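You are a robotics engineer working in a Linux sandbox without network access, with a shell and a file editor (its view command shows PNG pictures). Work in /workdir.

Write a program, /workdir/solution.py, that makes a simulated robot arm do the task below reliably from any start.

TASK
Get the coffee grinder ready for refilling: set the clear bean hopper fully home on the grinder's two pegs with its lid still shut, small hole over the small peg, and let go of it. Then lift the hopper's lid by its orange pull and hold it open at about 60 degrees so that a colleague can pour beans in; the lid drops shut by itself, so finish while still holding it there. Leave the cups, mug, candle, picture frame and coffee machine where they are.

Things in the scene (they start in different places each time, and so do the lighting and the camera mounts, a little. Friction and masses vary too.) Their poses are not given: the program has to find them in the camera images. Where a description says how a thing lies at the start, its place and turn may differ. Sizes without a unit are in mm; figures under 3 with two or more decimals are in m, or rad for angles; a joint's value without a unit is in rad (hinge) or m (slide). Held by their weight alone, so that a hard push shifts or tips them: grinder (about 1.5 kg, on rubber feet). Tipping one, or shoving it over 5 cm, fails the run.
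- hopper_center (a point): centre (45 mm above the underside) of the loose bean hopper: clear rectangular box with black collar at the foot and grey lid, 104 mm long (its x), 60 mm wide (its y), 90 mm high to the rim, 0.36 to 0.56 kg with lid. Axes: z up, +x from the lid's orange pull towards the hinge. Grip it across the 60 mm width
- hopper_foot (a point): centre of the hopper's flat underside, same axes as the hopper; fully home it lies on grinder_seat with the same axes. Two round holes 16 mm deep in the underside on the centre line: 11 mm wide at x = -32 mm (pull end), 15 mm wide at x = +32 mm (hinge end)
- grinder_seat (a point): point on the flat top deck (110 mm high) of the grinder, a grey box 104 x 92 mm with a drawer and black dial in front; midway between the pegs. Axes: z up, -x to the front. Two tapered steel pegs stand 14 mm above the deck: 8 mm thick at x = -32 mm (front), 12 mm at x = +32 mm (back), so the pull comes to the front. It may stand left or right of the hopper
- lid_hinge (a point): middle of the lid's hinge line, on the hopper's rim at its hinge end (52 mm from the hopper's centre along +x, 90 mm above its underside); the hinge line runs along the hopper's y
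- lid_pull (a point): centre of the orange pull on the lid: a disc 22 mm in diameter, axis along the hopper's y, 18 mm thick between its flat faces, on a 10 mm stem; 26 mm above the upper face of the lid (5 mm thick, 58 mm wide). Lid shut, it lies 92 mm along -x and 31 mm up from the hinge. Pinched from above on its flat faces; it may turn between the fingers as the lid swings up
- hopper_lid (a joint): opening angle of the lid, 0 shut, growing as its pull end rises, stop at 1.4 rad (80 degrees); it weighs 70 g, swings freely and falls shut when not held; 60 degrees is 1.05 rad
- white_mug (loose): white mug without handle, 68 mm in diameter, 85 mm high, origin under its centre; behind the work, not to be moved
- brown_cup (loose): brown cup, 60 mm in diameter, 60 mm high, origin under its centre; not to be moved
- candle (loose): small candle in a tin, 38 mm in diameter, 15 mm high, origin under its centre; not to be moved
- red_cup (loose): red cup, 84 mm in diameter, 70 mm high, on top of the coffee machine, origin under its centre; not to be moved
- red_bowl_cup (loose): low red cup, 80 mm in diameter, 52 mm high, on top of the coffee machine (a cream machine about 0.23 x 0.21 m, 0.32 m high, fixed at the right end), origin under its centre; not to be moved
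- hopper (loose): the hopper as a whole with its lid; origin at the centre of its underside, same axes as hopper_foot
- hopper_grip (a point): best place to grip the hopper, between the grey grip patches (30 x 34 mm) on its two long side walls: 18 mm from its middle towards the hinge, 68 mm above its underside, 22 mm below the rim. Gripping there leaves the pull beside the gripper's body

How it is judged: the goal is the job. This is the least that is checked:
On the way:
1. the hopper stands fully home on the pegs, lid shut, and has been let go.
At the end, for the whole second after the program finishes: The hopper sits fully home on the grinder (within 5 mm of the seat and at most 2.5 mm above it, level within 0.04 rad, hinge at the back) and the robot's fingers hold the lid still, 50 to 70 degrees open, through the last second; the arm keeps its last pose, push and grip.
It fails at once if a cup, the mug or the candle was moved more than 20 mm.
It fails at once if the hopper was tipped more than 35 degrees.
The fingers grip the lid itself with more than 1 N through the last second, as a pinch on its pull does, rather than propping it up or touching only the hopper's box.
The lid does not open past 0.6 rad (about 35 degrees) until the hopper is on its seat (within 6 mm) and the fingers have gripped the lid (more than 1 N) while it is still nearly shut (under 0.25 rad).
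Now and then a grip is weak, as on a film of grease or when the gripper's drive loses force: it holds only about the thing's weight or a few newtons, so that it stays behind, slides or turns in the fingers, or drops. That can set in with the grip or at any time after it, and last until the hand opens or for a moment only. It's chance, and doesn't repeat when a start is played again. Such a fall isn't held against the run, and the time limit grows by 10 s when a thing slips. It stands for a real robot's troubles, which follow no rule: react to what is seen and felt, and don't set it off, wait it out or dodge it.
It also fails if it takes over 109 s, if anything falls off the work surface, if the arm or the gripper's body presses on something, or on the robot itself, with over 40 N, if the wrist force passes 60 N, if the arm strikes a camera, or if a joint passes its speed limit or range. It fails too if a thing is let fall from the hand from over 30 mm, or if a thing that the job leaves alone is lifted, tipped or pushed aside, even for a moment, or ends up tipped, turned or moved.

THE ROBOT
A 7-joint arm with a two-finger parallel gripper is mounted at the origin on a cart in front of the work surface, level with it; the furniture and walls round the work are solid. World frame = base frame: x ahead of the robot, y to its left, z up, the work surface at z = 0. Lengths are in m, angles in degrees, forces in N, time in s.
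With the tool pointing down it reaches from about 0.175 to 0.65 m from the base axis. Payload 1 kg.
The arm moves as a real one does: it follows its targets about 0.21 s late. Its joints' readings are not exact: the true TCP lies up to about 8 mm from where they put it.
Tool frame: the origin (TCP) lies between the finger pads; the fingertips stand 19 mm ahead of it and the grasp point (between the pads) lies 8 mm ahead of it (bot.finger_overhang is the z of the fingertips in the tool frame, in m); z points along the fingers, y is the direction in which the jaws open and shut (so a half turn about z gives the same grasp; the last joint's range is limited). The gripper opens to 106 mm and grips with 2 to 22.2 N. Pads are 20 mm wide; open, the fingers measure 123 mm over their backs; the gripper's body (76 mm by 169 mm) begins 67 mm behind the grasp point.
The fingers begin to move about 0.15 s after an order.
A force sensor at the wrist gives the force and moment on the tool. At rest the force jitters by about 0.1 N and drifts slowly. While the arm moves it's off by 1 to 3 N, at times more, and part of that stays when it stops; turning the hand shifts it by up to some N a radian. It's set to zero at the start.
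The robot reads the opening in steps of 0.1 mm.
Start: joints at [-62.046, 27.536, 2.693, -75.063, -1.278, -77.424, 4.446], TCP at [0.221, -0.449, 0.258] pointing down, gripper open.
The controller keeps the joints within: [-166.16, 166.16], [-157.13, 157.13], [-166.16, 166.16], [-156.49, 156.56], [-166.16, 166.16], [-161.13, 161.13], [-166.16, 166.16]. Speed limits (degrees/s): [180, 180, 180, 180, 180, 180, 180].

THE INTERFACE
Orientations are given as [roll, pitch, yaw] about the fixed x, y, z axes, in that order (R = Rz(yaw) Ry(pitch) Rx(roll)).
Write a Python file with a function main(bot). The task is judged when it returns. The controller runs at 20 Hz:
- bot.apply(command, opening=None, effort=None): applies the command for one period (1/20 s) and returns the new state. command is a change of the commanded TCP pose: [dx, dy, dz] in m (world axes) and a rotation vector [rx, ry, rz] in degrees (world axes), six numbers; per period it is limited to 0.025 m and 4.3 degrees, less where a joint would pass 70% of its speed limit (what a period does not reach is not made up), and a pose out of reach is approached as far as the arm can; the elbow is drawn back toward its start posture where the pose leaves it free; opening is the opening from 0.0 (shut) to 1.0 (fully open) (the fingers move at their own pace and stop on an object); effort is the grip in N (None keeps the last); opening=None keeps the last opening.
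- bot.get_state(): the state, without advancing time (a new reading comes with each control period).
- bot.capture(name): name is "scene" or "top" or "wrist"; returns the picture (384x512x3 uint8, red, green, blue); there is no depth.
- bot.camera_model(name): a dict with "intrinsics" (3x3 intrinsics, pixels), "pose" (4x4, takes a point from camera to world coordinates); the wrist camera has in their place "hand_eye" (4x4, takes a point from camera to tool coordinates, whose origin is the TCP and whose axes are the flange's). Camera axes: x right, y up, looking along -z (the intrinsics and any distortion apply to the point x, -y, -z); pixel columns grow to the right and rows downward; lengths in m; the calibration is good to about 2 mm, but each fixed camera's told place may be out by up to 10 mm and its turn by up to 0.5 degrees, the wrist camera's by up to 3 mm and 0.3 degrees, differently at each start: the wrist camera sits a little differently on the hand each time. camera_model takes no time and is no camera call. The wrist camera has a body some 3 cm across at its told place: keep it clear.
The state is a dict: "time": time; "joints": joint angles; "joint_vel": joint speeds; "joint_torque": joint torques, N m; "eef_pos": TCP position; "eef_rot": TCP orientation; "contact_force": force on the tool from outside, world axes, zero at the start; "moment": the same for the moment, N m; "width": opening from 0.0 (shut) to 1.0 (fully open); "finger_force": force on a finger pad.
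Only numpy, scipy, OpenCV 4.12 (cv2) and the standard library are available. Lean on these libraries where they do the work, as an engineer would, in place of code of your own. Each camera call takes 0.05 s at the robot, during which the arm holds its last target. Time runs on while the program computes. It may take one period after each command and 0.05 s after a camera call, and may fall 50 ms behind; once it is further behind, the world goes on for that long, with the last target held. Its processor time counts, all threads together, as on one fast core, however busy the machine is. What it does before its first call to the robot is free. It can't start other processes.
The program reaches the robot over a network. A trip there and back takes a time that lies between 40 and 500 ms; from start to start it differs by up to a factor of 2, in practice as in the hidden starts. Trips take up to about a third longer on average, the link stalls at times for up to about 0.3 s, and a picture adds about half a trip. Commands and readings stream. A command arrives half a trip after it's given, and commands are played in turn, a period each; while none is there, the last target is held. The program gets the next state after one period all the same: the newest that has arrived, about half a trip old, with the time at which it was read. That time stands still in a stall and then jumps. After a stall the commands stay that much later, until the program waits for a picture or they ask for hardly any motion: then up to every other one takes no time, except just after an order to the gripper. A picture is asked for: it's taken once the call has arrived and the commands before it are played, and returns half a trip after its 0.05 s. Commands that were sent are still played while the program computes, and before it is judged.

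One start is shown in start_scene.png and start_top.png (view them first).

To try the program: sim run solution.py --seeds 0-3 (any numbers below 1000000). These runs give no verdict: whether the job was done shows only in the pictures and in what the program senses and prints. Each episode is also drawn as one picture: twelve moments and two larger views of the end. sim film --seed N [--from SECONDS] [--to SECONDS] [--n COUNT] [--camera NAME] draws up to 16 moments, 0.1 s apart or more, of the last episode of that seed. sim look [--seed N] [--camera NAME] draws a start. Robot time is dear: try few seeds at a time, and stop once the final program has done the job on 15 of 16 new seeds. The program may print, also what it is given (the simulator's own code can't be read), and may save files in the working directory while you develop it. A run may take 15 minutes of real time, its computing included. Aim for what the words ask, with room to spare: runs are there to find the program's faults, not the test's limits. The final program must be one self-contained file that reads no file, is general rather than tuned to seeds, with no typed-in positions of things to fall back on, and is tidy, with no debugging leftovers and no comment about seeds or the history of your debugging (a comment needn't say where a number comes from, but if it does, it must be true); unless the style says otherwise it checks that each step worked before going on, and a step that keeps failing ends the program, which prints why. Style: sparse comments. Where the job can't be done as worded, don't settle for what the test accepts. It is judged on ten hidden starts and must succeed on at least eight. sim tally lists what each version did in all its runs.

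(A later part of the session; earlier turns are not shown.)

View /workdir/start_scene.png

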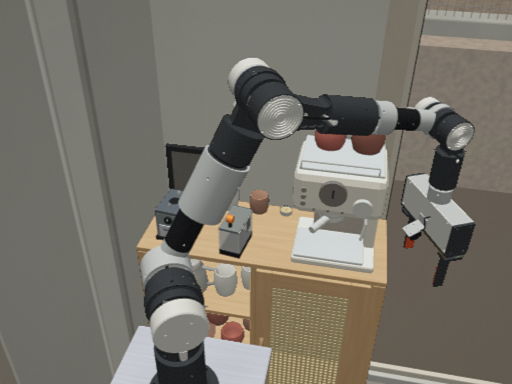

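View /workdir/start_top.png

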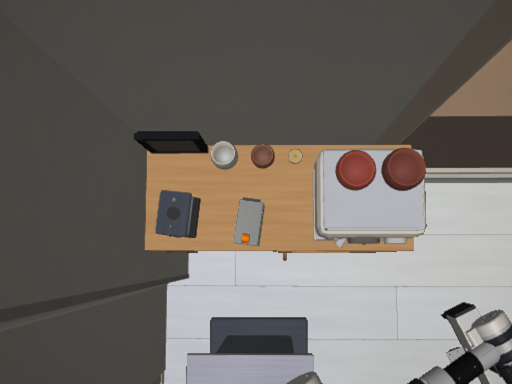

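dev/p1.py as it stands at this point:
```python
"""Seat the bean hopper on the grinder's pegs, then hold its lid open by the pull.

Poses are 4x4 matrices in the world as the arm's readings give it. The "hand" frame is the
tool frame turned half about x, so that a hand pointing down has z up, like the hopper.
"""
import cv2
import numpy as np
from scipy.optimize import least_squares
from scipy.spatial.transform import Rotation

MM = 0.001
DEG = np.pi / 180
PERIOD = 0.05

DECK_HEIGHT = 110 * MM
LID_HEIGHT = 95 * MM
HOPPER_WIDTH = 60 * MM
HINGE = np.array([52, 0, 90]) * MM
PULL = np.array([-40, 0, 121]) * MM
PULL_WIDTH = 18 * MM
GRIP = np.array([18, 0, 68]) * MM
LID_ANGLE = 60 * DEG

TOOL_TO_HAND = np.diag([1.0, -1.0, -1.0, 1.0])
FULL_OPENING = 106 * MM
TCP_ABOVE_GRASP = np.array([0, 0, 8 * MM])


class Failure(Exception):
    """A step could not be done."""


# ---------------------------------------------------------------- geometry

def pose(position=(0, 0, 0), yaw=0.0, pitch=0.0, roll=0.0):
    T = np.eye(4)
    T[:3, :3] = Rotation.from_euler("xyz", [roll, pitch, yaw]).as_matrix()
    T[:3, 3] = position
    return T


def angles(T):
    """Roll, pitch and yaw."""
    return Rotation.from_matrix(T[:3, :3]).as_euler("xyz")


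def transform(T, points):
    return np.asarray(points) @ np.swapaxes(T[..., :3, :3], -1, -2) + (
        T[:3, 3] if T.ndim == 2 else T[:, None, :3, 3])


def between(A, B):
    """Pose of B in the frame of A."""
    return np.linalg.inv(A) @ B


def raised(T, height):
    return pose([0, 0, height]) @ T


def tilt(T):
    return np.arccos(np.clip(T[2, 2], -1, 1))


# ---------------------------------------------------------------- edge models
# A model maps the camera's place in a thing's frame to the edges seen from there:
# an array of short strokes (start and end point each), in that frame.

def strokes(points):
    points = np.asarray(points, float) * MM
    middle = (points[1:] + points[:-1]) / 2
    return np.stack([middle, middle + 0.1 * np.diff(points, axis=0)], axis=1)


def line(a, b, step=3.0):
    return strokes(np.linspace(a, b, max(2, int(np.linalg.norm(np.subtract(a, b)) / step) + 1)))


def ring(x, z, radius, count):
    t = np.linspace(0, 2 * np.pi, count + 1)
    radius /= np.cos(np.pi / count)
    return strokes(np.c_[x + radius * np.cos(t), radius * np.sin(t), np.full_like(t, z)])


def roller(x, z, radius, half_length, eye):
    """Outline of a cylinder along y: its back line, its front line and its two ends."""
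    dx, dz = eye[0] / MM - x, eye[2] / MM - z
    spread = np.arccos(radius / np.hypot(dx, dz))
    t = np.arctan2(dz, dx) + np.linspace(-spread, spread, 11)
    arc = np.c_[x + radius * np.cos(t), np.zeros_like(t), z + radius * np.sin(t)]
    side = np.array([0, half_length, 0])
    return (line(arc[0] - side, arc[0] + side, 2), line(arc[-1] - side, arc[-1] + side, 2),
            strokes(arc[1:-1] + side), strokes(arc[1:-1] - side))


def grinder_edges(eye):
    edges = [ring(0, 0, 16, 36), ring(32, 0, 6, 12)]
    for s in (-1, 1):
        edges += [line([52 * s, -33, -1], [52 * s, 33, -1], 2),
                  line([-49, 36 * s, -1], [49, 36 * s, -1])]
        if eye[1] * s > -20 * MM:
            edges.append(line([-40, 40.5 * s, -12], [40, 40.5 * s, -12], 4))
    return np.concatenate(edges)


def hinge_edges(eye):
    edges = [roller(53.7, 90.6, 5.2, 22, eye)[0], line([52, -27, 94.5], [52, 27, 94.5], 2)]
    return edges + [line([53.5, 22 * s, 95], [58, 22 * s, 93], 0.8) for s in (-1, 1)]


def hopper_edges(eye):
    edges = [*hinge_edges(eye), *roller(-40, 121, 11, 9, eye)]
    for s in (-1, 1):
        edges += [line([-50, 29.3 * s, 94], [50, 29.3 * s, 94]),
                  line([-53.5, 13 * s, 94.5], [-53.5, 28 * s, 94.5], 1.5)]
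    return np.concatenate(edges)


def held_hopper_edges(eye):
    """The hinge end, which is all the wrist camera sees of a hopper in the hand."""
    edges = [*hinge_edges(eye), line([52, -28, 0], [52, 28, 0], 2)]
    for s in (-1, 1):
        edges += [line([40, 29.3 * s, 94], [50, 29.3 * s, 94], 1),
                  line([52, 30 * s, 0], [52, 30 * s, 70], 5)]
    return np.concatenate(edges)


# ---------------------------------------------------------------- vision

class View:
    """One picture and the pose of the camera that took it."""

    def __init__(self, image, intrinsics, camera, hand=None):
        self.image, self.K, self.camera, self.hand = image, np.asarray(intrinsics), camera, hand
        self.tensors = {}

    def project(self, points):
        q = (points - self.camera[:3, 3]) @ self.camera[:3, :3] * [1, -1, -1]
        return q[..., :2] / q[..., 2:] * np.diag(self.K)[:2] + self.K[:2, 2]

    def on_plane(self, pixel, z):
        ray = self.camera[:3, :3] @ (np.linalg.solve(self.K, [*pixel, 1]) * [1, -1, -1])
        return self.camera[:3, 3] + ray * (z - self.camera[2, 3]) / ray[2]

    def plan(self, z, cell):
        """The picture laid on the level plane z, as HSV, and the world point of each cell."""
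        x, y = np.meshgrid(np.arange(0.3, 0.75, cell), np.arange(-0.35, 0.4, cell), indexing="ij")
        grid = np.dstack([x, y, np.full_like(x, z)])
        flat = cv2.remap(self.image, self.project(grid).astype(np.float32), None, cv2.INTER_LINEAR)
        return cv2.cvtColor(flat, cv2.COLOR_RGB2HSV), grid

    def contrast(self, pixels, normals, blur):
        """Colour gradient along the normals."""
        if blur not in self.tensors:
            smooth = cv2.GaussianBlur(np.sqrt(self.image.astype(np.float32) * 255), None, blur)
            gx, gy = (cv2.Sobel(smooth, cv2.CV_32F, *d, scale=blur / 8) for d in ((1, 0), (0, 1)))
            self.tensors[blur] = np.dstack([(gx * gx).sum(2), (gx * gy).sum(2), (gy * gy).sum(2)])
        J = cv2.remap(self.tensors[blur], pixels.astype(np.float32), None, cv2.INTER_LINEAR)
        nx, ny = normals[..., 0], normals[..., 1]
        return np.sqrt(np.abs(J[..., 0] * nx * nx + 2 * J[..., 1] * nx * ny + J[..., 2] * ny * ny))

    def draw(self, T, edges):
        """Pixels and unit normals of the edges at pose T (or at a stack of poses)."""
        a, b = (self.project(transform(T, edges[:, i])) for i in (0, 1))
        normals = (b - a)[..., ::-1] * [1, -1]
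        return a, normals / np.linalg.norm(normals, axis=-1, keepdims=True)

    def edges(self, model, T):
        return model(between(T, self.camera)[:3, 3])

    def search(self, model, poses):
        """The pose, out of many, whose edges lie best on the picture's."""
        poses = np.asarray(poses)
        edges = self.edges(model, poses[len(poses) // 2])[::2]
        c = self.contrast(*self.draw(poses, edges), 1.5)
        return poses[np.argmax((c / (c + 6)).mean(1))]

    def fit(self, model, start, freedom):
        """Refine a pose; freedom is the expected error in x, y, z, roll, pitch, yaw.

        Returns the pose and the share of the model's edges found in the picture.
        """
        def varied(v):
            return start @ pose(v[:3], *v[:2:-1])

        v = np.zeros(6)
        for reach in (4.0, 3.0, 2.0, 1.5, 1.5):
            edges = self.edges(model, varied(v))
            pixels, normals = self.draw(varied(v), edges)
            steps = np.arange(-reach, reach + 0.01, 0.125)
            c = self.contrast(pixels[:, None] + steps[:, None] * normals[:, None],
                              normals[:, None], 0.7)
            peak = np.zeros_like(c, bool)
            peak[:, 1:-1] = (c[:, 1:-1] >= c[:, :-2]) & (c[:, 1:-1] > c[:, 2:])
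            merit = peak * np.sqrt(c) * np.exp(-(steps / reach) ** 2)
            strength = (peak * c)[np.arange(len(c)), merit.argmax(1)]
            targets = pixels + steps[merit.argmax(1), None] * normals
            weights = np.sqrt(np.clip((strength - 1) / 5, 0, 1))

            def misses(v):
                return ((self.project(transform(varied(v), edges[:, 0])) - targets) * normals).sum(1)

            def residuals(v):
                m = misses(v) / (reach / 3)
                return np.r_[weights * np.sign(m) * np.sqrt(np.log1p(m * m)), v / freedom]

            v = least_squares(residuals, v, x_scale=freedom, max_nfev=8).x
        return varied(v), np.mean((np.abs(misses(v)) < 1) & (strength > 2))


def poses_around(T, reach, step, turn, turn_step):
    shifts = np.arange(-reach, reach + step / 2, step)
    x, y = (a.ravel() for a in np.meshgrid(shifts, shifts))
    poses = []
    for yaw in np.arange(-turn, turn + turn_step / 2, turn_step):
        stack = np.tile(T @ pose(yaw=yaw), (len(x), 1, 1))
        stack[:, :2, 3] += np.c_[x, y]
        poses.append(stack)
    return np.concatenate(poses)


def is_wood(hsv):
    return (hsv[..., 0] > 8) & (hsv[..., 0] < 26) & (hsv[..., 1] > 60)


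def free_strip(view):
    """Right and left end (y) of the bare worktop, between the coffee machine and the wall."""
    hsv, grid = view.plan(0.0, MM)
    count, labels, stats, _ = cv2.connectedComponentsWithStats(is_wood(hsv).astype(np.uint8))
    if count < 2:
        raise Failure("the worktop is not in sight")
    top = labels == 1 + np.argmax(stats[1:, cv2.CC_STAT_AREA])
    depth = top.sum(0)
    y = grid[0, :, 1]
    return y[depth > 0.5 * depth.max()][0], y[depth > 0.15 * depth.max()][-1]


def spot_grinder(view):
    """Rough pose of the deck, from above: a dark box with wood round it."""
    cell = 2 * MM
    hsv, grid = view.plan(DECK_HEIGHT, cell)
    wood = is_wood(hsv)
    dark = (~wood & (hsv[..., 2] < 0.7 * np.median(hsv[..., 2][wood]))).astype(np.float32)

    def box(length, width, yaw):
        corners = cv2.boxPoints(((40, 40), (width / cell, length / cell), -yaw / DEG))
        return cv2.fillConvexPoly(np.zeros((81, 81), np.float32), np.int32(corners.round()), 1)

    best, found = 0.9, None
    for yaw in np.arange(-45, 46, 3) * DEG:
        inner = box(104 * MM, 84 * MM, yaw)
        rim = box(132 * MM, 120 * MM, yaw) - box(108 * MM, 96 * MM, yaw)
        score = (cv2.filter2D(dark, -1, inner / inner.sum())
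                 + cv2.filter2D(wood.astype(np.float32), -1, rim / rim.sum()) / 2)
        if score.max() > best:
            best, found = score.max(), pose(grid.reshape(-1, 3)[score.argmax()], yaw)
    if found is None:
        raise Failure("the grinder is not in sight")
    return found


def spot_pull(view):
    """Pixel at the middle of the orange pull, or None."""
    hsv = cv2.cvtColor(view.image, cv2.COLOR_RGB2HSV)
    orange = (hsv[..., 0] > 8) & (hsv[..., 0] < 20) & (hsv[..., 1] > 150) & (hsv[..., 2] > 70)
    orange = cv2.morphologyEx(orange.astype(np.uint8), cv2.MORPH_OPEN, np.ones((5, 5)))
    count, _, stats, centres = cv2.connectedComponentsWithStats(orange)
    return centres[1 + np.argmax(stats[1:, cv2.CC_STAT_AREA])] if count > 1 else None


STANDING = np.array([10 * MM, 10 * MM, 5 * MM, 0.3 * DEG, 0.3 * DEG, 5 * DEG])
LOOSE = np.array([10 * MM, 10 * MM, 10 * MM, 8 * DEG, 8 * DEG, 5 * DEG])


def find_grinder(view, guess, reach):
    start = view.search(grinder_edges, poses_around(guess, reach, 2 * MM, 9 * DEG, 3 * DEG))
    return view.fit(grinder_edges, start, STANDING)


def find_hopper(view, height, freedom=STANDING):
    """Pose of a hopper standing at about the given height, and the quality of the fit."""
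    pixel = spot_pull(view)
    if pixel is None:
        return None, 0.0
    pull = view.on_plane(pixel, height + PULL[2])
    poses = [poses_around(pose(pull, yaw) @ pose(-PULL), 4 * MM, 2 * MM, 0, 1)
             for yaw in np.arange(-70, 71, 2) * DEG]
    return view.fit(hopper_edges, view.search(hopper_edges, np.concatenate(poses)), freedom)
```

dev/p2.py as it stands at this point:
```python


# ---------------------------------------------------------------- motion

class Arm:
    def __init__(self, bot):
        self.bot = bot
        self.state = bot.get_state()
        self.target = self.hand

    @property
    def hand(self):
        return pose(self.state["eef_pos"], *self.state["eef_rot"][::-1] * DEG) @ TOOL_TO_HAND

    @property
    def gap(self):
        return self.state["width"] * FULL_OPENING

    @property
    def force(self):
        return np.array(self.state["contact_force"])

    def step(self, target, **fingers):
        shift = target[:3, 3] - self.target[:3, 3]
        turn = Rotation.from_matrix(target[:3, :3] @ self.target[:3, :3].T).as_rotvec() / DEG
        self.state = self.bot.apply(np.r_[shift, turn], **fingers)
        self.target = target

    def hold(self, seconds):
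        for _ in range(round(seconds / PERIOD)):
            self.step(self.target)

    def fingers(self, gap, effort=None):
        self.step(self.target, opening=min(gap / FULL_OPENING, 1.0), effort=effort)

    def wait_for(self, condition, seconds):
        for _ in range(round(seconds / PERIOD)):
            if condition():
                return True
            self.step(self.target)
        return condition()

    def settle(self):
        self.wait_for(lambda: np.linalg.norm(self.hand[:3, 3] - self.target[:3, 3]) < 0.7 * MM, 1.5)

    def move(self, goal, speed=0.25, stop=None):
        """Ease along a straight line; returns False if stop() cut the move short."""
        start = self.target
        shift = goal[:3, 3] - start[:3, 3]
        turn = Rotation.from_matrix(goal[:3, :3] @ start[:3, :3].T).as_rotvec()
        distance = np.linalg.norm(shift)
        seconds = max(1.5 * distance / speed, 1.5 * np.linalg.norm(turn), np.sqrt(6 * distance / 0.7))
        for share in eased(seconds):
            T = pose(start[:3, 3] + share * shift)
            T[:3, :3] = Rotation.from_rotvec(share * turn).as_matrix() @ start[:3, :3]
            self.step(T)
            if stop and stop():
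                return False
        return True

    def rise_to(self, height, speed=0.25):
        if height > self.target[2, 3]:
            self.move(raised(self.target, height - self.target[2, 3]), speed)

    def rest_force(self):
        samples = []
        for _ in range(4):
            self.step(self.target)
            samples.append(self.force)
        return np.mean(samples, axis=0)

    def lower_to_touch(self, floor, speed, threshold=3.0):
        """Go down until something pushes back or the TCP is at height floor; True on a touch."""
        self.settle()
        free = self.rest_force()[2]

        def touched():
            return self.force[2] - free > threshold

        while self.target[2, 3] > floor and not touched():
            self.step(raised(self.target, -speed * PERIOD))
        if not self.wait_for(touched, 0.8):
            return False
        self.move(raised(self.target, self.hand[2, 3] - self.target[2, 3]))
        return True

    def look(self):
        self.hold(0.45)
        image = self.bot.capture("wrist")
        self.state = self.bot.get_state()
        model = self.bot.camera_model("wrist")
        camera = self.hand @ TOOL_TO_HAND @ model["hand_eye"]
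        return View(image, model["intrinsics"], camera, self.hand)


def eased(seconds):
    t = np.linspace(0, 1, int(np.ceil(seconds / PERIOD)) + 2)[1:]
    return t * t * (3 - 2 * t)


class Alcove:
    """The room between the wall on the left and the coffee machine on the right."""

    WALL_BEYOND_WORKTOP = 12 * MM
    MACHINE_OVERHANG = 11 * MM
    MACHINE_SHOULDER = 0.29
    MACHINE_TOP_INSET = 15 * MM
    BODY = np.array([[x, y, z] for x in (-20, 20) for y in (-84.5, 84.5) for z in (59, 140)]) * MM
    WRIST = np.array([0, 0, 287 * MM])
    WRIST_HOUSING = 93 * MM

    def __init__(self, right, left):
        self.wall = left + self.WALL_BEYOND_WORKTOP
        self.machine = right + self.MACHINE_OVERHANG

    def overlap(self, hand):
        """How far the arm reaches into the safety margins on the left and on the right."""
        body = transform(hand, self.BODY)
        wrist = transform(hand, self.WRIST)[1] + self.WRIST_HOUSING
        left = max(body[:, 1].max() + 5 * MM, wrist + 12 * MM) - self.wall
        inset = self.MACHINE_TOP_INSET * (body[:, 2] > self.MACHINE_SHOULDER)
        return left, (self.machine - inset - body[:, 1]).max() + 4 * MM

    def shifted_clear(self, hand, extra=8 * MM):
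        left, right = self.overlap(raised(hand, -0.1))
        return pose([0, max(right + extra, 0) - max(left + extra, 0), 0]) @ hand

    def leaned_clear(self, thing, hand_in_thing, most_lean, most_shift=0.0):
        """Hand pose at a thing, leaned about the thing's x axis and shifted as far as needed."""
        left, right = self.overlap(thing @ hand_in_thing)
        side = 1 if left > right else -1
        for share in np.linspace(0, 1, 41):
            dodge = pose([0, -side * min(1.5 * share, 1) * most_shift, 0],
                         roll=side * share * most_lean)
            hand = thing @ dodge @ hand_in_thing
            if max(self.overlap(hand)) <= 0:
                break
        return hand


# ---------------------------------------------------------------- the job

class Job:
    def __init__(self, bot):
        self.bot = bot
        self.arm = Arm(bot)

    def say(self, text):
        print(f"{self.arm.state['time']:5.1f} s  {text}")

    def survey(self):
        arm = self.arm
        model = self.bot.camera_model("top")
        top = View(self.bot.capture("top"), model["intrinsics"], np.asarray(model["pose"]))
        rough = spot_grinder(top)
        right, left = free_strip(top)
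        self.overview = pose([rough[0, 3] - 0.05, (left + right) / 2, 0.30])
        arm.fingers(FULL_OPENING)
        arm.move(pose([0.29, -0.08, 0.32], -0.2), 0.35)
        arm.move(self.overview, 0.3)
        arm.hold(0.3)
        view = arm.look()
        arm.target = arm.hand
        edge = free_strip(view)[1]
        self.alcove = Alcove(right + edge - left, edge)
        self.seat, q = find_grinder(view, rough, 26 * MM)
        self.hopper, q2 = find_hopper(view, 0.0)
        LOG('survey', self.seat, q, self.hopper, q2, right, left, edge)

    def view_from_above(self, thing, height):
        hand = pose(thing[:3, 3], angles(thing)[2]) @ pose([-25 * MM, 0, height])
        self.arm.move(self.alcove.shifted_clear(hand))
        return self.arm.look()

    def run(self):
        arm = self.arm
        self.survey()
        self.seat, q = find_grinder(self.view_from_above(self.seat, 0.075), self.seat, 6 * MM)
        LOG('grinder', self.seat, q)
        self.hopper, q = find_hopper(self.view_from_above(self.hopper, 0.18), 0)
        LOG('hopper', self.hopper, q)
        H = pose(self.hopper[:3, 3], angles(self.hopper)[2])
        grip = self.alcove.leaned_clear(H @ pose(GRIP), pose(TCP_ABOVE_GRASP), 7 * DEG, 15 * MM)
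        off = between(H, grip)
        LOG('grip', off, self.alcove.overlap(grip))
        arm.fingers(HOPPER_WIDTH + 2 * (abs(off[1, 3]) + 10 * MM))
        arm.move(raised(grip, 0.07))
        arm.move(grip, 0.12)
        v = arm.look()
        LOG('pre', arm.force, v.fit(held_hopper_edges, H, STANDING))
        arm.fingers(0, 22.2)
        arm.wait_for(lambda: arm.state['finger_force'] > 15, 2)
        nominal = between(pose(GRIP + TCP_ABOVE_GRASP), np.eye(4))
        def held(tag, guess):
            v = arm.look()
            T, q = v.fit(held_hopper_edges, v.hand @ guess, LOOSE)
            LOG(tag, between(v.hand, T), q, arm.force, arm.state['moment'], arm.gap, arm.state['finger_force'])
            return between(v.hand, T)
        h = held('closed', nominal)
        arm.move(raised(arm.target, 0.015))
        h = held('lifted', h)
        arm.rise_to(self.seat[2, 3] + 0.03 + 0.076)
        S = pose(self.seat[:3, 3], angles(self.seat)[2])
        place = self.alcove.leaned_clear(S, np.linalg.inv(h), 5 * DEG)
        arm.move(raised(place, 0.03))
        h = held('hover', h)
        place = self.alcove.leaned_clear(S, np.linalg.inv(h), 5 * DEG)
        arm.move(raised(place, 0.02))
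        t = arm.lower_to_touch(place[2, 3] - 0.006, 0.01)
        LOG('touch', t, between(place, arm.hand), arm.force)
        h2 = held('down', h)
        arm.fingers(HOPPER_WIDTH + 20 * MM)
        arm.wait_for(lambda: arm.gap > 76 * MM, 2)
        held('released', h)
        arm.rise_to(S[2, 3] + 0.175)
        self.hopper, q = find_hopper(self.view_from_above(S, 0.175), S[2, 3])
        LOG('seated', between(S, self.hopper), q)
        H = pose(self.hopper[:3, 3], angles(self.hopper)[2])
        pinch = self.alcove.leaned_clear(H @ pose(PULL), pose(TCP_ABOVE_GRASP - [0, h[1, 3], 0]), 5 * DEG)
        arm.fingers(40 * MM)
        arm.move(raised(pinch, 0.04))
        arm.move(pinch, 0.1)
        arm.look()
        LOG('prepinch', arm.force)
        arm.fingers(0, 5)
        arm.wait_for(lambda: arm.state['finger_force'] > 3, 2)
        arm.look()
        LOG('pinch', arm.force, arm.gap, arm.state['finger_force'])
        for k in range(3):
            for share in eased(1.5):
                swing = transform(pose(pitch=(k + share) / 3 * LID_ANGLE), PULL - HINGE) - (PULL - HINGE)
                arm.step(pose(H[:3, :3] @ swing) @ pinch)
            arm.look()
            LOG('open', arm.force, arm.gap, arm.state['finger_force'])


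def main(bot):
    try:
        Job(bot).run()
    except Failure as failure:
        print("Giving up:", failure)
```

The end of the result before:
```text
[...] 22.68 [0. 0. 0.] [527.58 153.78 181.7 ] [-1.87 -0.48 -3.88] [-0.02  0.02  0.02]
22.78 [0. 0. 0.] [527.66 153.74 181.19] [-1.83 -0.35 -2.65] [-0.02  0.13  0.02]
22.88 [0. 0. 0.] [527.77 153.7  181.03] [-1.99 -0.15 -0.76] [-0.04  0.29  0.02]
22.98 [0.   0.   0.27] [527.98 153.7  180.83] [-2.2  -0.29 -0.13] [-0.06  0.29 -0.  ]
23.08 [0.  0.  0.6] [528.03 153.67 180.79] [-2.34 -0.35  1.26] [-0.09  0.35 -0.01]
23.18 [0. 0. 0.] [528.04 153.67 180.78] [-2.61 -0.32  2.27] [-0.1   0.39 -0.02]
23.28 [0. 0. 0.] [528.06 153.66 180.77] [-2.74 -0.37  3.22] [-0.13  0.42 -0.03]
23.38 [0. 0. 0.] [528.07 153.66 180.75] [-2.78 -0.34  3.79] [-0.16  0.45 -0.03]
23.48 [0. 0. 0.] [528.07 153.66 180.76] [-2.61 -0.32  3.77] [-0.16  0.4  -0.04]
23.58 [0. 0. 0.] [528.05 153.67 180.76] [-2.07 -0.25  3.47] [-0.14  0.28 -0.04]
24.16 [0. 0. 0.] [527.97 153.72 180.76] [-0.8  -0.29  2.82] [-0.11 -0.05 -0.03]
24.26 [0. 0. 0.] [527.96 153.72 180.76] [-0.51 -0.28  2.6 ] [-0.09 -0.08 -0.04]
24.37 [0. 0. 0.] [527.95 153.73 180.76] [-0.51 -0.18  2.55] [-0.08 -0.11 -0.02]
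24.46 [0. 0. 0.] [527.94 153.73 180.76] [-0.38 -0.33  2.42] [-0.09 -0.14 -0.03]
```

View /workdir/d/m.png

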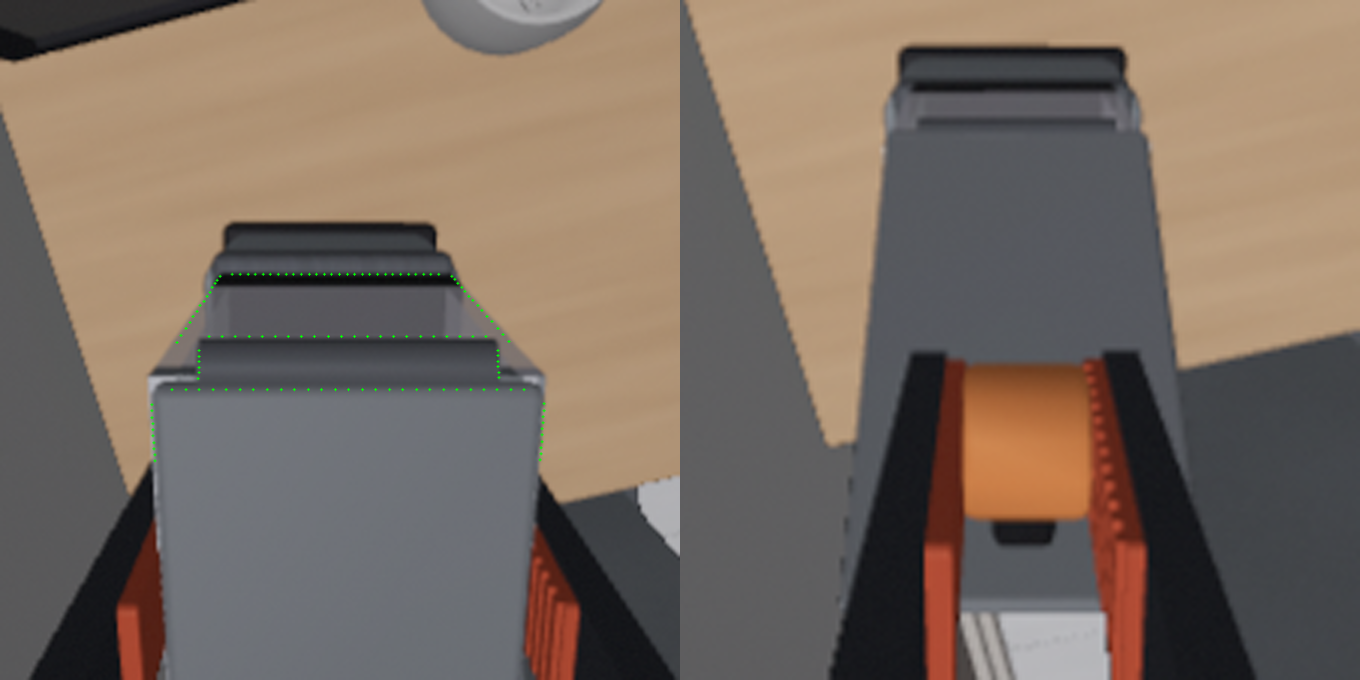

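```bash
cd /workdir; python3 - <<'E'
s=open('dev/p1.py').read()
a=s.index('def grinder_edges');b=s.index('# ---------------------------------------------------------------- vision')
s=s[:a]+'''def grinder_edges(eye):
    edges = [ring(0, 0, 16, 36), ring(32, 0, 6, 12)]
    for s in (-1, 1):
        edges += [line([53 * s, -33, -1], [53 * s, 33, -1], 2),
                  line([-49, 37 * s, -1], [49, 37 * s, -1])]
        if eye[1] * s > -20 * MM:
            edges.append(line([-40, 41 * s, -12], [40, 41 * s, -12], 4))
    return np.concatenate(edges)


def lid_sides(front):
    return [line([front, 29.3 * s, 94], [50, 29.3 * s, 94]) for s in (-1, 1)]


def hinge_edges(eye):
    edges = [roller(53.7, 90.6, 5, 22, eye)[0], line([52, -27, 94.5], [52, 27, 94.5], 2)]
    return edges + [line([53.5, 22 * s, 95], [58, 22 * s, 93], 0.8) for s in (-1, 1)]


def hopper_edges(eye):
    front = [line([-53.5, 13 * s, 94.5], [-53.5, 28 * s, 94.5], 1.5) for s in (-1, 1)]
    return np.concatenate([*hinge_edges(eye), *lid_sides(-50), *front,
                           *roller(-40, 121, 11, 9, eye)])


def held_hopper_edges(eye):
    """The hinge half, which is all the wrist camera sees of a hopper in the hand."""
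    edges = [*hinge_edges(eye), *lid_sides(0)]
    if eye[0] > 75 * MM:
        edges += [line([52, 30 * s, 0], [52, 30 * s, 70], 7) for s in (-1, 1)]
        edges.append(line([52, -28, 0], [52, 28, 0], 2))
    return np.concatenate(edges)


def held_lid_edges(eye):
    """The lid with the fingers on its pull, in a frame at the hinge that turns with it."""
    return np.concatenate([*lid_sides(-15), line([52, -27, 94.5], [52, 27, 94.5], 2),
                           line([-53.5, -9, 93], [-53.5, 9, 93], 2),
                           *roller(-40, 121, 11, 8, eye + HINGE)[:2]]) - HINGE


'''+s[b:]
s=s.replace('''class Failure(Exception):
    """A step could not be done."""
''','''ATTEMPTS = 6
GOOD_FIT = 0.7


class Setback(Exception):
    """A step went wrong and may be tried again."""


class Failure(Exception):
    """The job cannot be done."""
''').replace('''TCP_ABOVE_GRASP = np.array([0, 0, 8 * MM])

''','''TCP_ABOVE_GRASP = np.array([0, 0, 8 * MM])
HOPPER_EFFORT = 22.2
# Light, so that the pull turns between the pads without levering the hopper off its seat.
PULL_EFFORT = 6.0
''').replace("LID_HEIGHT = 95 * MM\n","").replace("HINGE = np","FOOT_CORNERS = np.array([[x, y, 0] for x in (-52, 52) for y in (-30, 30)]) * MM\nHINGE = np",1)
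s+='''

def find_held_hopper(view, last):
    """Pose of the hopper in the hand's frame, or None."""
    found, quality = view.fit(held_hopper_edges, view.hand @ last, LOOSE)
    if quality < 0.8:
        slipped = [view.hand @ pose([x, 0, z] - TCP_ABOVE_GRASP, pitch=pitch) @ pose(TCP_ABOVE_GRASP) @ last
                   for pitch in np.arange(-36, 21, 2) * DEG
                   for z in np.arange(-30, 11, 2) * MM for x in np.arange(-8, 9, 2) * MM]
        other = view.fit(held_hopper_edges, view.search(held_hopper_edges, slipped), LOOSE)
        found, quality = max((found, quality), other, key=lambda fit: fit[1])
    LOG('held', between(view.hand, found), quality)
    return between(view.hand, found) if quality > 0.55 else None


def find_held_lid(view, hopper):
    """The lid's angle, how far its hinge is from where it was, and the quality of the fit."""
    hinge = hopper @ pose(HINGE)
    start = view.search(held_lid_edges, [hinge @ pose(pitch=a) for a in np.arange(30, 81) * DEG])
    lid, quality = view.fit(held_lid_edges, start, np.array([2 * MM] * 3 + [DEG, 5 * DEG, DEG]))
    lid = between(hinge, lid)
    LOG('lid', lid, quality)
    return angles(lid)[1], np.linalg.norm(lid[:3, 3]), quality
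'''
open('dev/p1.py','w').write(s)
s=open('dev/p2.py').read()
s=s.replace('''    def look(self):
        self.hold(0.45)
''','''    def look(self, pause=0.5):
        self.hold(pause)
''')
a=s.index('    def rest_force');b=s.index('    def look')
s=s[:a]+'''    def rest_force(self):
        self.settle()
        samples = []
        for _ in range(3):
            self.step(self.target)
            samples.append(self.force)
        return np.mean(samples, axis=0)

    def lower_to_touch(self, reach, threshold=4.0):
        """Creep down by at most reach until something pushes back; True on a touch."""
        free = self.rest_force()[2]
        floor = self.target[2, 3] - reach

        def touched():
            return self.force[2] - free > threshold

        while self.target[2, 3] > floor and not touched():
            self.step(raised(self.target, -0.012 * PERIOD))
        if not self.wait_for(touched, 0.8):
            return False
        self.move(raised(self.target, self.hand[2, 3] - self.target[2, 3]))
        return True

    def grip(self, width, effort):
        """Close the fingers; True if they press on something of the given width."""
        self.fingers(0.0, effort)
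        self.wait_for(lambda: self.state["finger_force"] > effort / 2 and self.holds(width), 2.0)
        return self.holds(width)

    def holds(self, width):
        return abs(self.gap - width) < 4 * MM

    def release(self, gap):
        self.fingers(gap)
        if not self.wait_for(lambda: self.gap > gap - 3 * MM, 3.0):
            raise Failure("the fingers do not open")

'''+s[b:]
a=s.index('class Job')
s=s[:a]+'''def levelled(T):
    return pose(T[:3, 3], angles(T)[2])


def lowest_point(hopper):
    return transform(hopper, FOOT_CORNERS)[:, 2].min()


def has_slipped(before, after, slide, turn):
    change = between(before @ pose(GRIP), after @ pose(GRIP))
    return np.linalg.norm(change[:3, 3]) > slide or abs(angles(change)[1]) > turn


class Job:
    def __init__(self, bot):
        self.bot = bot
        self.arm = Arm(bot)
        self.overview = self.alcove = self.seat = None
        self.hopper = None
        self.in_hand = None
        self.camera_side_error = 0.0

    def say(self, text):
        print(f"{self.arm.state['time']:5.1f} s  {text}")

    def run(self):
        self.survey()
        for _ in range(ATTEMPTS):
            try:
                if self.hopper is None:
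                    self.search_hopper(self.view_all())
                if not self.on_grinder():
                    self.measure_grinder()
                self.measure_hopper()
                if not self.is_home():
                    self.seat_hopper()
                    self.measure_hopper()
                    if not self.is_home():
                        raise Setback("the hopper does not sit fully home")
                self.say("the hopper is home and let go")
                self.open_lid()
                return
            except Setback as setback:
                self.say(f"setback: {setback}")
                reason = setback
        raise Failure(f"{ATTEMPTS} attempts failed, the last because {reason}")

    # Looking

    def survey(self):
        arm = self.arm
        model = self.bot.camera_model("top")
        top = View(self.bot.capture("top"), model["intrinsics"], np.asarray(model["pose"]))
        rough = spot_grinder(top)
        right, left = free_strip(top)
        self.overview = pose([rough[0, 3] - 0.05, (left + right) / 2, 0.30])

        # Swing in close to the base, round the front of the coffee machine.
        arm.fingers(FULL_OPENING)
        arm.move(pose([0.29, -0.08, 0.32], -0.2), 0.35)
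        arm.move(self.overview, 0.3)
        view = arm.look(0.9)
        # The controller's first target is not quite the first reading.
        arm.target = arm.hand

        edge = free_strip(view)[1]
        self.alcove = Alcove(right + edge - left, edge)
        self.seat = find_grinder(view, rough, 26 * MM)[0]
        LOG('survey', rough, self.seat, right, left, edge)
        with contextlib.suppress(Setback):
            self.search_hopper(view)

    def view_all(self):
        self.arm.fingers(FULL_OPENING)
        self.arm.rise_to(self.overview[2, 3])
        self.arm.move(self.overview)
        return self.arm.look()

    def view_from_above(self, thing, height):
        hand = levelled(thing) @ pose([-25 * MM, 0, height])
        self.arm.rise_to(hand[2, 3] - 5 * MM)
        self.arm.fingers(FULL_OPENING)
        self.arm.move(self.alcove.shifted_clear(hand))
        return self.arm.look()

    def search_hopper(self, view):
        deck = self.seat[2, 3]
        fits = [find_hopper(view, deck - DECK_HEIGHT), find_hopper(view, deck + 7 * MM, LOOSE)]
        LOG('search', *fits)
        if fits[1][0] is not None and np.linalg.norm(between(self.seat, fits[1][0])[:2, 3]) > 0.06:
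            fits.pop()
        hopper, quality = max(fits, key=lambda fit: fit[1])
        if quality < 0.55:
            raise Setback("no upright hopper is in sight")
        self.hopper = hopper

    def on_grinder(self):
        return self.hopper[2, 3] > DECK_HEIGHT / 2

    def measure_grinder(self):
        seat, quality = find_grinder(self.view_from_above(self.seat, 0.075), self.seat, 14 * MM)
        LOG('grinder', seat, quality)
        if quality < GOOD_FIT:
            self.seat = seat
            raise Setback("the grinder's deck was not made out")
        self.seat = levelled(seat)

    def measure_hopper(self):
        view = self.view_from_above(self.hopper, 0.175)
        hopper, quality = find_hopper(view, self.hopper[2, 3], LOOSE if self.on_grinder() else STANDING)
        LOG('hopper', hopper, quality, between(self.seat, hopper) if self.on_grinder() else '')
        self.hopper = hopper if quality > GOOD_FIT else None
        if self.hopper is None:
            raise Setback("the hopper is not where it was expected")

    def is_home(self):
        """A hopper that rests on a peg's tip stands 14 mm high or leans by some 10 degrees."""
        lid = between(self.seat, self.hopper) @ pose([0, 0, HINGE[2]])
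        return (np.linalg.norm(lid[:2, 3]) < 8 * MM and abs(lid[2, 3] - HINGE[2]) < 3.5 * MM
                and tilt(lid) < 4 * DEG and abs(angles(lid)[2]) < 5 * DEG)

    # Seating the hopper

    def seat_hopper(self):
        arm = self.arm
        origin = self.hopper if self.on_grinder() else levelled(self.hopper)
        pickup = self.grip_hopper(origin)
        # The fingers draw the hopper sideways to their middle.
        origin = origin @ pose([0, between(origin, pickup)[1, 3], 0])
        try:
            self.carry_hopper()
            self.lower_onto_pegs()
            self.hopper = self.seat
        except Setback:
            self.hopper = None
            if arm.holds(HOPPER_WIDTH):
                self.put_back(origin, pickup)
            raise
        finally:
            arm.release(HOPPER_WIDTH + 18 * MM)

    def grip_hopper(self, hopper):
        arm = self.arm
        hand = self.alcove.leaned_clear(levelled(hopper @ pose(GRIP)), pose(TCP_ABOVE_GRASP),
                                        most_lean=7 * DEG, most_shift=15 * MM)
        LOG('grip', between(hopper, hand), self.alcove.overlap(hand))
        opening = HOPPER_WIDTH + 2 * (abs(between(hopper, hand)[1, 3]) + 9 * MM)
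        arm.fingers(opening)
        arm.move(raised(hand, 70 * MM))
        arm.hold(0.3)
        free = arm.force
        arm.move(hand, 0.1)
        blocked = np.linalg.norm(arm.rest_force() - free) > 8
        if blocked or not arm.grip(HOPPER_WIDTH, HOPPER_EFFORT):
            arm.release(min(opening, FULL_OPENING))
            self.hopper = None
            raise Setback("the fingers did not get round the hopper")
        self.in_hand = between(hand, hopper)
        self.in_hand[:3, :3] = pose(pitch=angles(self.in_hand)[1])[:3, :3]
        self.in_hand[1, 3] = 0.0
        return hand

    def check_hold(self, slide=np.inf, turn=np.inf, pause=0.0):
        view = self.arm.look(pause)
        LOG('hold', self.arm.gap, self.arm.state['finger_force'], self.arm.force, self.arm.state['moment'])
        if not self.arm.holds(HOPPER_WIDTH):
            raise Setback("the hopper has left the fingers")
        before, now = self.in_hand, find_held_hopper(view, self.in_hand)
        if now is None:
            raise Setback("the hopper is not seen in the hand")
        self.in_hand = now
        if has_slipped(before, now, slide, turn):
            raise Setback("the hopper slips in the fingers")

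    def hand_at_seat(self):
        return self.alcove.leaned_clear(self.seat, np.linalg.inv(self.in_hand), most_lean=5 * DEG)

    def rise_over_pegs(self):
        lowest = lowest_point(self.arm.target @ self.in_hand)
        self.arm.rise_to(self.arm.target[2, 3] + self.seat[2, 3] + 30 * MM - lowest)

    def carry_hopper(self):
        arm = self.arm
        self.check_hold(pause=0.1)
        arm.move(raised(arm.target, 15 * MM))
        self.check_hold(3 * MM, 3 * DEG, pause=0.3)
        self.camera_side_error = transform(self.in_hand, GRIP)[1]
        self.rise_over_pegs()
        self.check_hold(3 * MM, 3 * DEG)
        arm.move(raised(self.hand_at_seat(), 30 * MM), stop=lambda: not arm.holds(HOPPER_WIDTH))
        self.check_hold(10 * MM, 6 * DEG, pause=0.1)

    def lower_onto_pegs(self):
        arm = self.arm
        LOG('place', between(self.seat, self.hand_at_seat()), self.alcove.overlap(self.hand_at_seat()))
        arm.move(raised(self.hand_at_seat(), 20 * MM))
        t = arm.lower_to_touch(26 * MM)
        self.check_hold(pause=0.2)
        hopper = between(self.seat, arm.hand @ self.in_hand)
        LOG('down', t, hopper, lowest_point(hopper))
        if lowest_point(hopper) > 4 * MM or hopper[2, 3] > 7 * MM:
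            raise Setback("the hopper does not go down over the pegs")

    def put_back(self, origin, pickup):
        """Set a badly held hopper down where it came from, lowest end first."""
        arm = self.arm

        def hand_with(point):
            now = transform(pickup @ self.in_hand, point)
            return pose(transform(origin, point) - now) @ pickup

        low_end = np.array([np.copysign(FOOT_CORNERS[0, 0], angles(self.in_hand)[1]), 0, 0])
        landing = hand_with(low_end)
        if np.linalg.norm(between(pickup, arm.target)[:2, 3]) > 30 * MM:
            self.rise_over_pegs()
            arm.move(raised(landing, max(arm.target[2, 3] - landing[2, 3], 0)))
        arm.move(raised(landing, 5 * MM), 0.15)
        arm.move(landing, 0.03)
        arm.move(hand_with(transform(np.linalg.inv(self.in_hand), -TCP_ABOVE_GRASP)), 0.05)
        arm.hold(0.3)

    # Opening the lid

    def open_lid(self):
        arm = self.arm
        pull = pose(transform(self.hopper, PULL), angles(self.hopper)[2])
        hopper = pull @ pose(-PULL)
        pinch = self.alcove.leaned_clear(
            pull, pose(TCP_ABOVE_GRASP - [0, self.camera_side_error, 0]), most_lean=5 * DEG)
        LOG('pinch', between(pull, pinch), self.alcove.overlap(pinch))

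        def swing(start, end):
            for share in eased(3.0):
                lid = hopper @ pose(HINGE, pitch=start + share * (end - start))
                arm.step(pose(transform(lid, PULL - HINGE) - pull[:3, 3]) @ pinch)
                if not arm.holds(PULL_WIDTH):
                    return

        arm.fingers(PULL_WIDTH + 22 * MM)
        arm.move(raised(pinch, 40 * MM))
        arm.move(pinch, 0.1)
        arm.settle()
        LOG('force', arm.force)
        try:
            if not arm.grip(PULL_WIDTH, PULL_EFFORT):
                raise Setback("the fingers missed the pull")
            arm.hold(0.2)
            LOG('force', arm.force, arm.gap, arm.state['finger_force'])
            swing(0.0, LID_ANGLE)
            try:
                angle = self.check_lid(hopper)
            except Setback:
                if arm.holds(PULL_WIDTH):
                    swing(LID_ANGLE, 0.0)
                    arm.hold(0.3)
                raise
        except Setback:
            arm.release(PULL_WIDTH + 22 * MM)
            raise
        self.say(f"holding the lid open at {angle / DEG:.0f} degrees")

    def check_lid(self, hopper):
        """The lid's angle, once two looks agree that it is held firmly, still and open."""
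        arm = self.arm
        seen = []
        for pause in (0.7, 0.2):
            view = arm.look(pause)
            LOG('force', arm.force, arm.gap, arm.state['finger_force'])
            if not arm.holds(PULL_WIDTH) or arm.state["finger_force"] < PULL_EFFORT / 3:
                raise Setback("the fingers have lost their hold on the pull")
            angle, hinge_shift, quality = find_held_lid(view, hopper)
            if quality < 0.5 or abs(angle - LID_ANGLE) > 6 * DEG:
                raise Setback("the lid is not seen open at the right angle")
            if hinge_shift > 6 * MM:
                raise Setback("the hopper has moved with the lid")
            seen.append(angle)
        if np.ptp(seen) > 1.5 * DEG:
            raise Setback("the pull slides in the fingers")
        return seen[-1]


def main(bot):
    try:
        Job(bot).run()
    except Failure as failure:
        print("Giving up:", failure)
'''
open('dev/p2.py','w').write(s)
E
sed -i 's/^import cv2/import contextlib\n\nimport cv2/' dev/p1.py
cat dev/p1.py dev/p2.py dev/rec.py > dev/try.py; sim run dev/try.py --seeds 20-21; sim run dev/try.py --seeds 28-28;
```

```text
seed 20: ran (38.19 s, 0.96 s of it while the program computed)
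  peaks (forces smoothed over 0.04 s; joint_speed as a share of its limit): {'wrist_N': 14.89, 'joint_speed': 0.17}
  printed:
    /workdir/d/run_1799218730338.pkl
       5.7 survey [482. -66. 110.   0.   0.   0.] [479.  -56.9 105.8  -0.2   0.2   0.4] -0.173 0.262 0.266
       5.8 search [array([490.6, 208.5,  -7.9,   0.1,   0.1,  12.8]), 0.9558] [array([515.3, 147.6, 107.9,  -0.3,  -0. ,  12.5]), 0.3702]
       8.2 grinder [479.9 -56.4 106.2  -0.1  -0.2   0.7] 0.8303
       10.9 hopper [491.8 205.8  -6.2   0.2  -0.   12.8] 0.9006 
       10.9 grip [ 18.  -16.   75.9   7.    0.   -0. ] [0.0004, -0.2454]
       15.4 hold 0.0599 22.1664 [-2.2   3.2   5.92] [ 1.06  0.24 -0.08]
       15.4 held [-18.4  -0.4 -70.7  -0.2   1.4  -0.5] 0.8014
       16.8 hold 0.0599 22.1732 [-1.03 -1.71 -4.86] [-0.2  -0.12 -0.02]
       16.8 held [-17.8  -0.6 -71.1  -0.1   0.2  -0.1] 0.9716
       18.5 hold 0.0599 22.1732 [-1.19 -1.88 -4.5 ] [-0.2  -0.11 -0.02]
       18.5 held [-17.8  -0.5 -71.2  -0.1   0.1  -0.1] 0.9858
       20.8 hold 0.0599 22.1729 [-1.09 -1.42 -5.16] [-0.01 -0.06 -0.02]
       20.8 held [-17.8  -0.6 -71.3  -0.2   0.2  -0.1] 0.9291
       20.8 place [17.6  0.4 71.4  0.2 -0.2  0.1] [-0.2296, -0.0133]
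       25.2 hold 0.0599 22.1928 [-1.39 -0.86  2.47] [ 0.25 -0.12 -0.07]
       25.2 held [-18.6  -0.3 -70.3  -0.1   1.   -0.2] 0.8794
       25.2 down True [ 0.1  0.1  1.5  0.   0.7 -0.2] 0.0008
       28.8 hopper [480.3 -54.6 105.2   0.9  -0.2   0.4] 0.884 [ 0.4  1.8 -0.9  0.9 -0.2 -0.3]
     28.7 s  the hopper is home and let go
       28.8 pinch [0.  0.4 8.  0.  0.  0. ] [-0.2293, -0.0281]
       30.6 force [-1.25 -1.09 -0.16]
       31.5 force [-1.31 -1.45  0.17] 0.018 6.0
       35.8 force [-2.04 -1.24  0.22] 0.018 6.0
       35.9 lid [ 1.2  0.5 -2.6  0.6 57.2  0.4] 0.9362
       36.7 force [-1.97 -1.27  0.38] 0.018 6.0001
       36.7 lid [ 1.4  0.5 -2.6  0.6 57.2  0.4] 0.9149
     36.7 s  holding the lid open at 57 degrees
seed 21: ran (37.3 s, 0.89 s of it while the program computed)
  peaks (forces smoothed over 0.04 s; joint_speed as a share of its limit): {'wrist_N': 12.57, 'joint_speed': 0.17}
  printed:
    /workdir/d/run_1799218730330.pkl
       5.8 survey [516. 192. 110.   0.   0.  -9.] [502.9 188.2 106.4   0.5  -0.2 -11.9] -0.151 0.284 0.265
       5.9 search [array([528.4,  32.8,  -3.7,  -0.4,   0.6,  -7.8]), 0.9779] [array([555.5,  27.2, 110. ,   0.8,  -3.2, -22. ]), 0.2541]
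       8.3 grinder [503.8 188.5 106.4  -0.5  -0.3 -12. ] 0.9141
       10.6 hopper [529.7  33.   -4.6  -0.1  -0.1  -7.7] 1.0 
       10.6 grip [18.  0. 76.  0.  0.  0.] [-0.1414, -0.0992]
       14.9 hold 0.0599 22.1971 [ 0.04  1.45 -0.47] [ 0.21 -0.06  0.01]
       14.9 held [-17.9  -0.8 -75.2  -0.4   0.5   0.1] 0.9645
       16.2 hold 0.0599 22.1956 [ 0.09  0.48 -5.03] [ 0.01 -0.1  -0.  ]
       16.2 held [-17.9  -0.8 -75.2  -0.3   0.5   0.1] 0.8936
       17.9 hold 0.0599 22.1959 [-0.2   0.31 -4.77] [-0.02 -0.1  -0.  ]
       17.9 held [-17.9  -0.9 -75.2  -0.3   0.5   0.2] 0.9504
       19.8 hold 0.0599 22.1959 [ 0.22  0.09 -4.54] [-0.08 -0.06 -0.  ]
       19.8 held [-17.8  -0.9 -75.   -0.4   0.5   0.1] 0.8936
       19.8 place [17.2 -2.3 75.1  2.4 -0.5 -0.2] [-0.0005, -0.2487]
       24.3 hold 0.0599 22.2012 [0.28 0.6  1.83] [-0.17 -0.2  -0.04]
       24.3 held [-18.7  -0.7 -74.7  -0.3   1.2   0.1] 0.9149
       24.3 down True [0.  0.2 0.9 2.1 0.6 0. ] -0.0007
       27.7 hopper [503.  186.  105.   -1.5   0.1 -12.1] 0.9116 [-0.2 -2.6 -1.4 -1.5  0.1 -0.1]
     27.7 s  the hopper is home and let go
       27.7 pinch [ 0.  -0.3  8.   5.   0.   0. ] [0.0066, -0.2606]
       29.9 force [-0.17 -1.84  1.14]
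       30.7 force [ 0.44 -2.4   0.02] 0.0192 6.0552
       35.0 force [-0.8   0.42 -1.31] 0.0191 6.0405
       35.0 lid [-0.7  0.4  1.2 -0.6 60.4  0.2] 0.9043
       35.8 force [-0.47  0.1  -2.49] 0.0191 6.043
       35.8 lid [-0.6  0.1  1.8 -0.7 60.6 -0.1] 0.9149
     35.8 s  holding the lid open at 61 degrees
seed 20 drawn, picture: /workdir/pics/film_17_20.png
seed 21 drawn, picture: /workdir/pics/film_17_21.png
2 run
seed 28: ran (53.43 s, 1.48 s of it while the program computed)
  peaks (forces smoothed over 0.04 s; joint_speed as a share of its limit): {'wrist_N': 12.14, 'joint_speed': 0.37}
  printed:
    /workdir/d/run_1799218772067.pkl
       5.7 survey [518. 184. 110.   0.   0. -12.] [521.5 181.3 103.1   0.4  -0.1 -13.7] -0.15 0.284 0.267
       5.8 search [array([486.6, -84.6,  -5.5,  -0.2,   0.1,  11.4]), 0.7569] [array([517.9, -37.6, 112.5,  -3. ,   3. ,  -4.7]), 0.3591]
       8.2 grinder [522.1 180.9 103.9  -0.1  -0.7 -13.5] 0.9444
       10.8 hopper [485.6 -83.9  -7.4  -0.2   0.1  10.7] 0.8343 
       10.8 grip [18.  12.3 76.  -3.7  0.   0. ] [-0.2244, -0.0007]
       15.0 hold 0.0599 22.1995 [ 0.66 -1.78  1.69] [-0.42 -0.16  0.03]
       15.0 held [-18.3   0.9 -72.6  -0.    0.3   0.3] 0.9645
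       16.3 hold 0.0599 22.2 [-0.01  1.35 -2.08] [ 0.31  0.06 -0.01]
       16.5 held [-20.1   1.2 -86.8   0.1   0.3   0. ] 0.9574
     18.4 s  setback: the hopper slips in the fingers
       22.2 search [array([484.7, -74.8,  -7.3,   0.1,   0.1,  11. ]), 0.7845] [array([522.9, -25.1, 113.4,   0.5,  -0.3,  -8. ]), 0.3315]
       24.6 grinder [522.5 181.4 104.8  -0.5  -0.7 -13.4] 0.9495
       27.1 hopper [484.8 -73.3  -6.5  -0.2  -0.3  11. ] 0.9448 
       27.1 grip [18.   4.1 76.  -1.2  0.   0. ] [-0.2339, -0.0006]
       31.3 hold 0.0601 22.0915 [ 1.27 -0.79  1.36] [-0.19 -0.24  0.04]
       31.3 held [-18.7   1.8 -74.5   0.7   0.5   0.6] 0.9574
       32.6 hold 0.06 22.0765 [ 0.08  0.36 -4.5 ] [ 0.06 -0.07  0.01]
       32.6 held [-18.1   1.9 -74.6   0.8  -0.    0.7] 0.9574
       34.2 hold 0.06 22.0766 [-0.06  0.54 -4.1 ] [ 0.06 -0.07  0.01]
       34.2 held [-18.1   1.9 -74.5   0.8   0.    0.7] 0.9645
       36.4 hold 0.06 22.0759 [ 0.18 -0.11 -4.05] [-0.05 -0.09  0.01]
       36.4 held [-18.    1.7 -74.8   0.7  -0.1   0.7] 0.9078
       36.4 place [18.1 -2.2 74.8  0.2  0.1 -0.7] [-0.0001, -0.24]
       40.8 hold 0.0599 22.1941 [1.9  0.82 0.93] [ 0.04 -0.48  0.03]
       40.8 held [-19.3   0.9 -74.4  -0.    0.6   0.2] 0.9007
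       40.8 down True [-0.1 -0.2 -0.1  0.3  0.6 -0.5] -0.0008
       44.2 hopper [522.5 178.1 103.8  -1.2  -1.  -14. ] 0.9558 [ 0.8 -3.2 -1.  -1.2 -1.  -0.6]
     44.1 s  the hopper is home and let go
       44.2 pinch [ 0.  -1.7  7.9  3.1  0.  -0. ] [-0.0001, -0.2513]
       46.2 force [0.24 0.22 0.16]
       47.0 force [0.49 0.32 0.25] 0.0187 5.9914
       51.2 force [-0.45  0.28 -0.52] 0.0186 6.0224
       51.2 lid [-0.1 -0.2  0.4 -0.8 59.9  0. ] 0.883
       51.9 force [-0.35  0.23 -0.42] 0.0186 6.0246
       51.9 lid [-0.2 -0.1 -0.6  0.5 59.7  1. ] 0.9043
     51.9 s  holding the lid open at 60 degrees
seed 28 drawn, picture: /workdir/pics/film_18_28.png
1 run
```

View /workdir/pics/film_17_21.png

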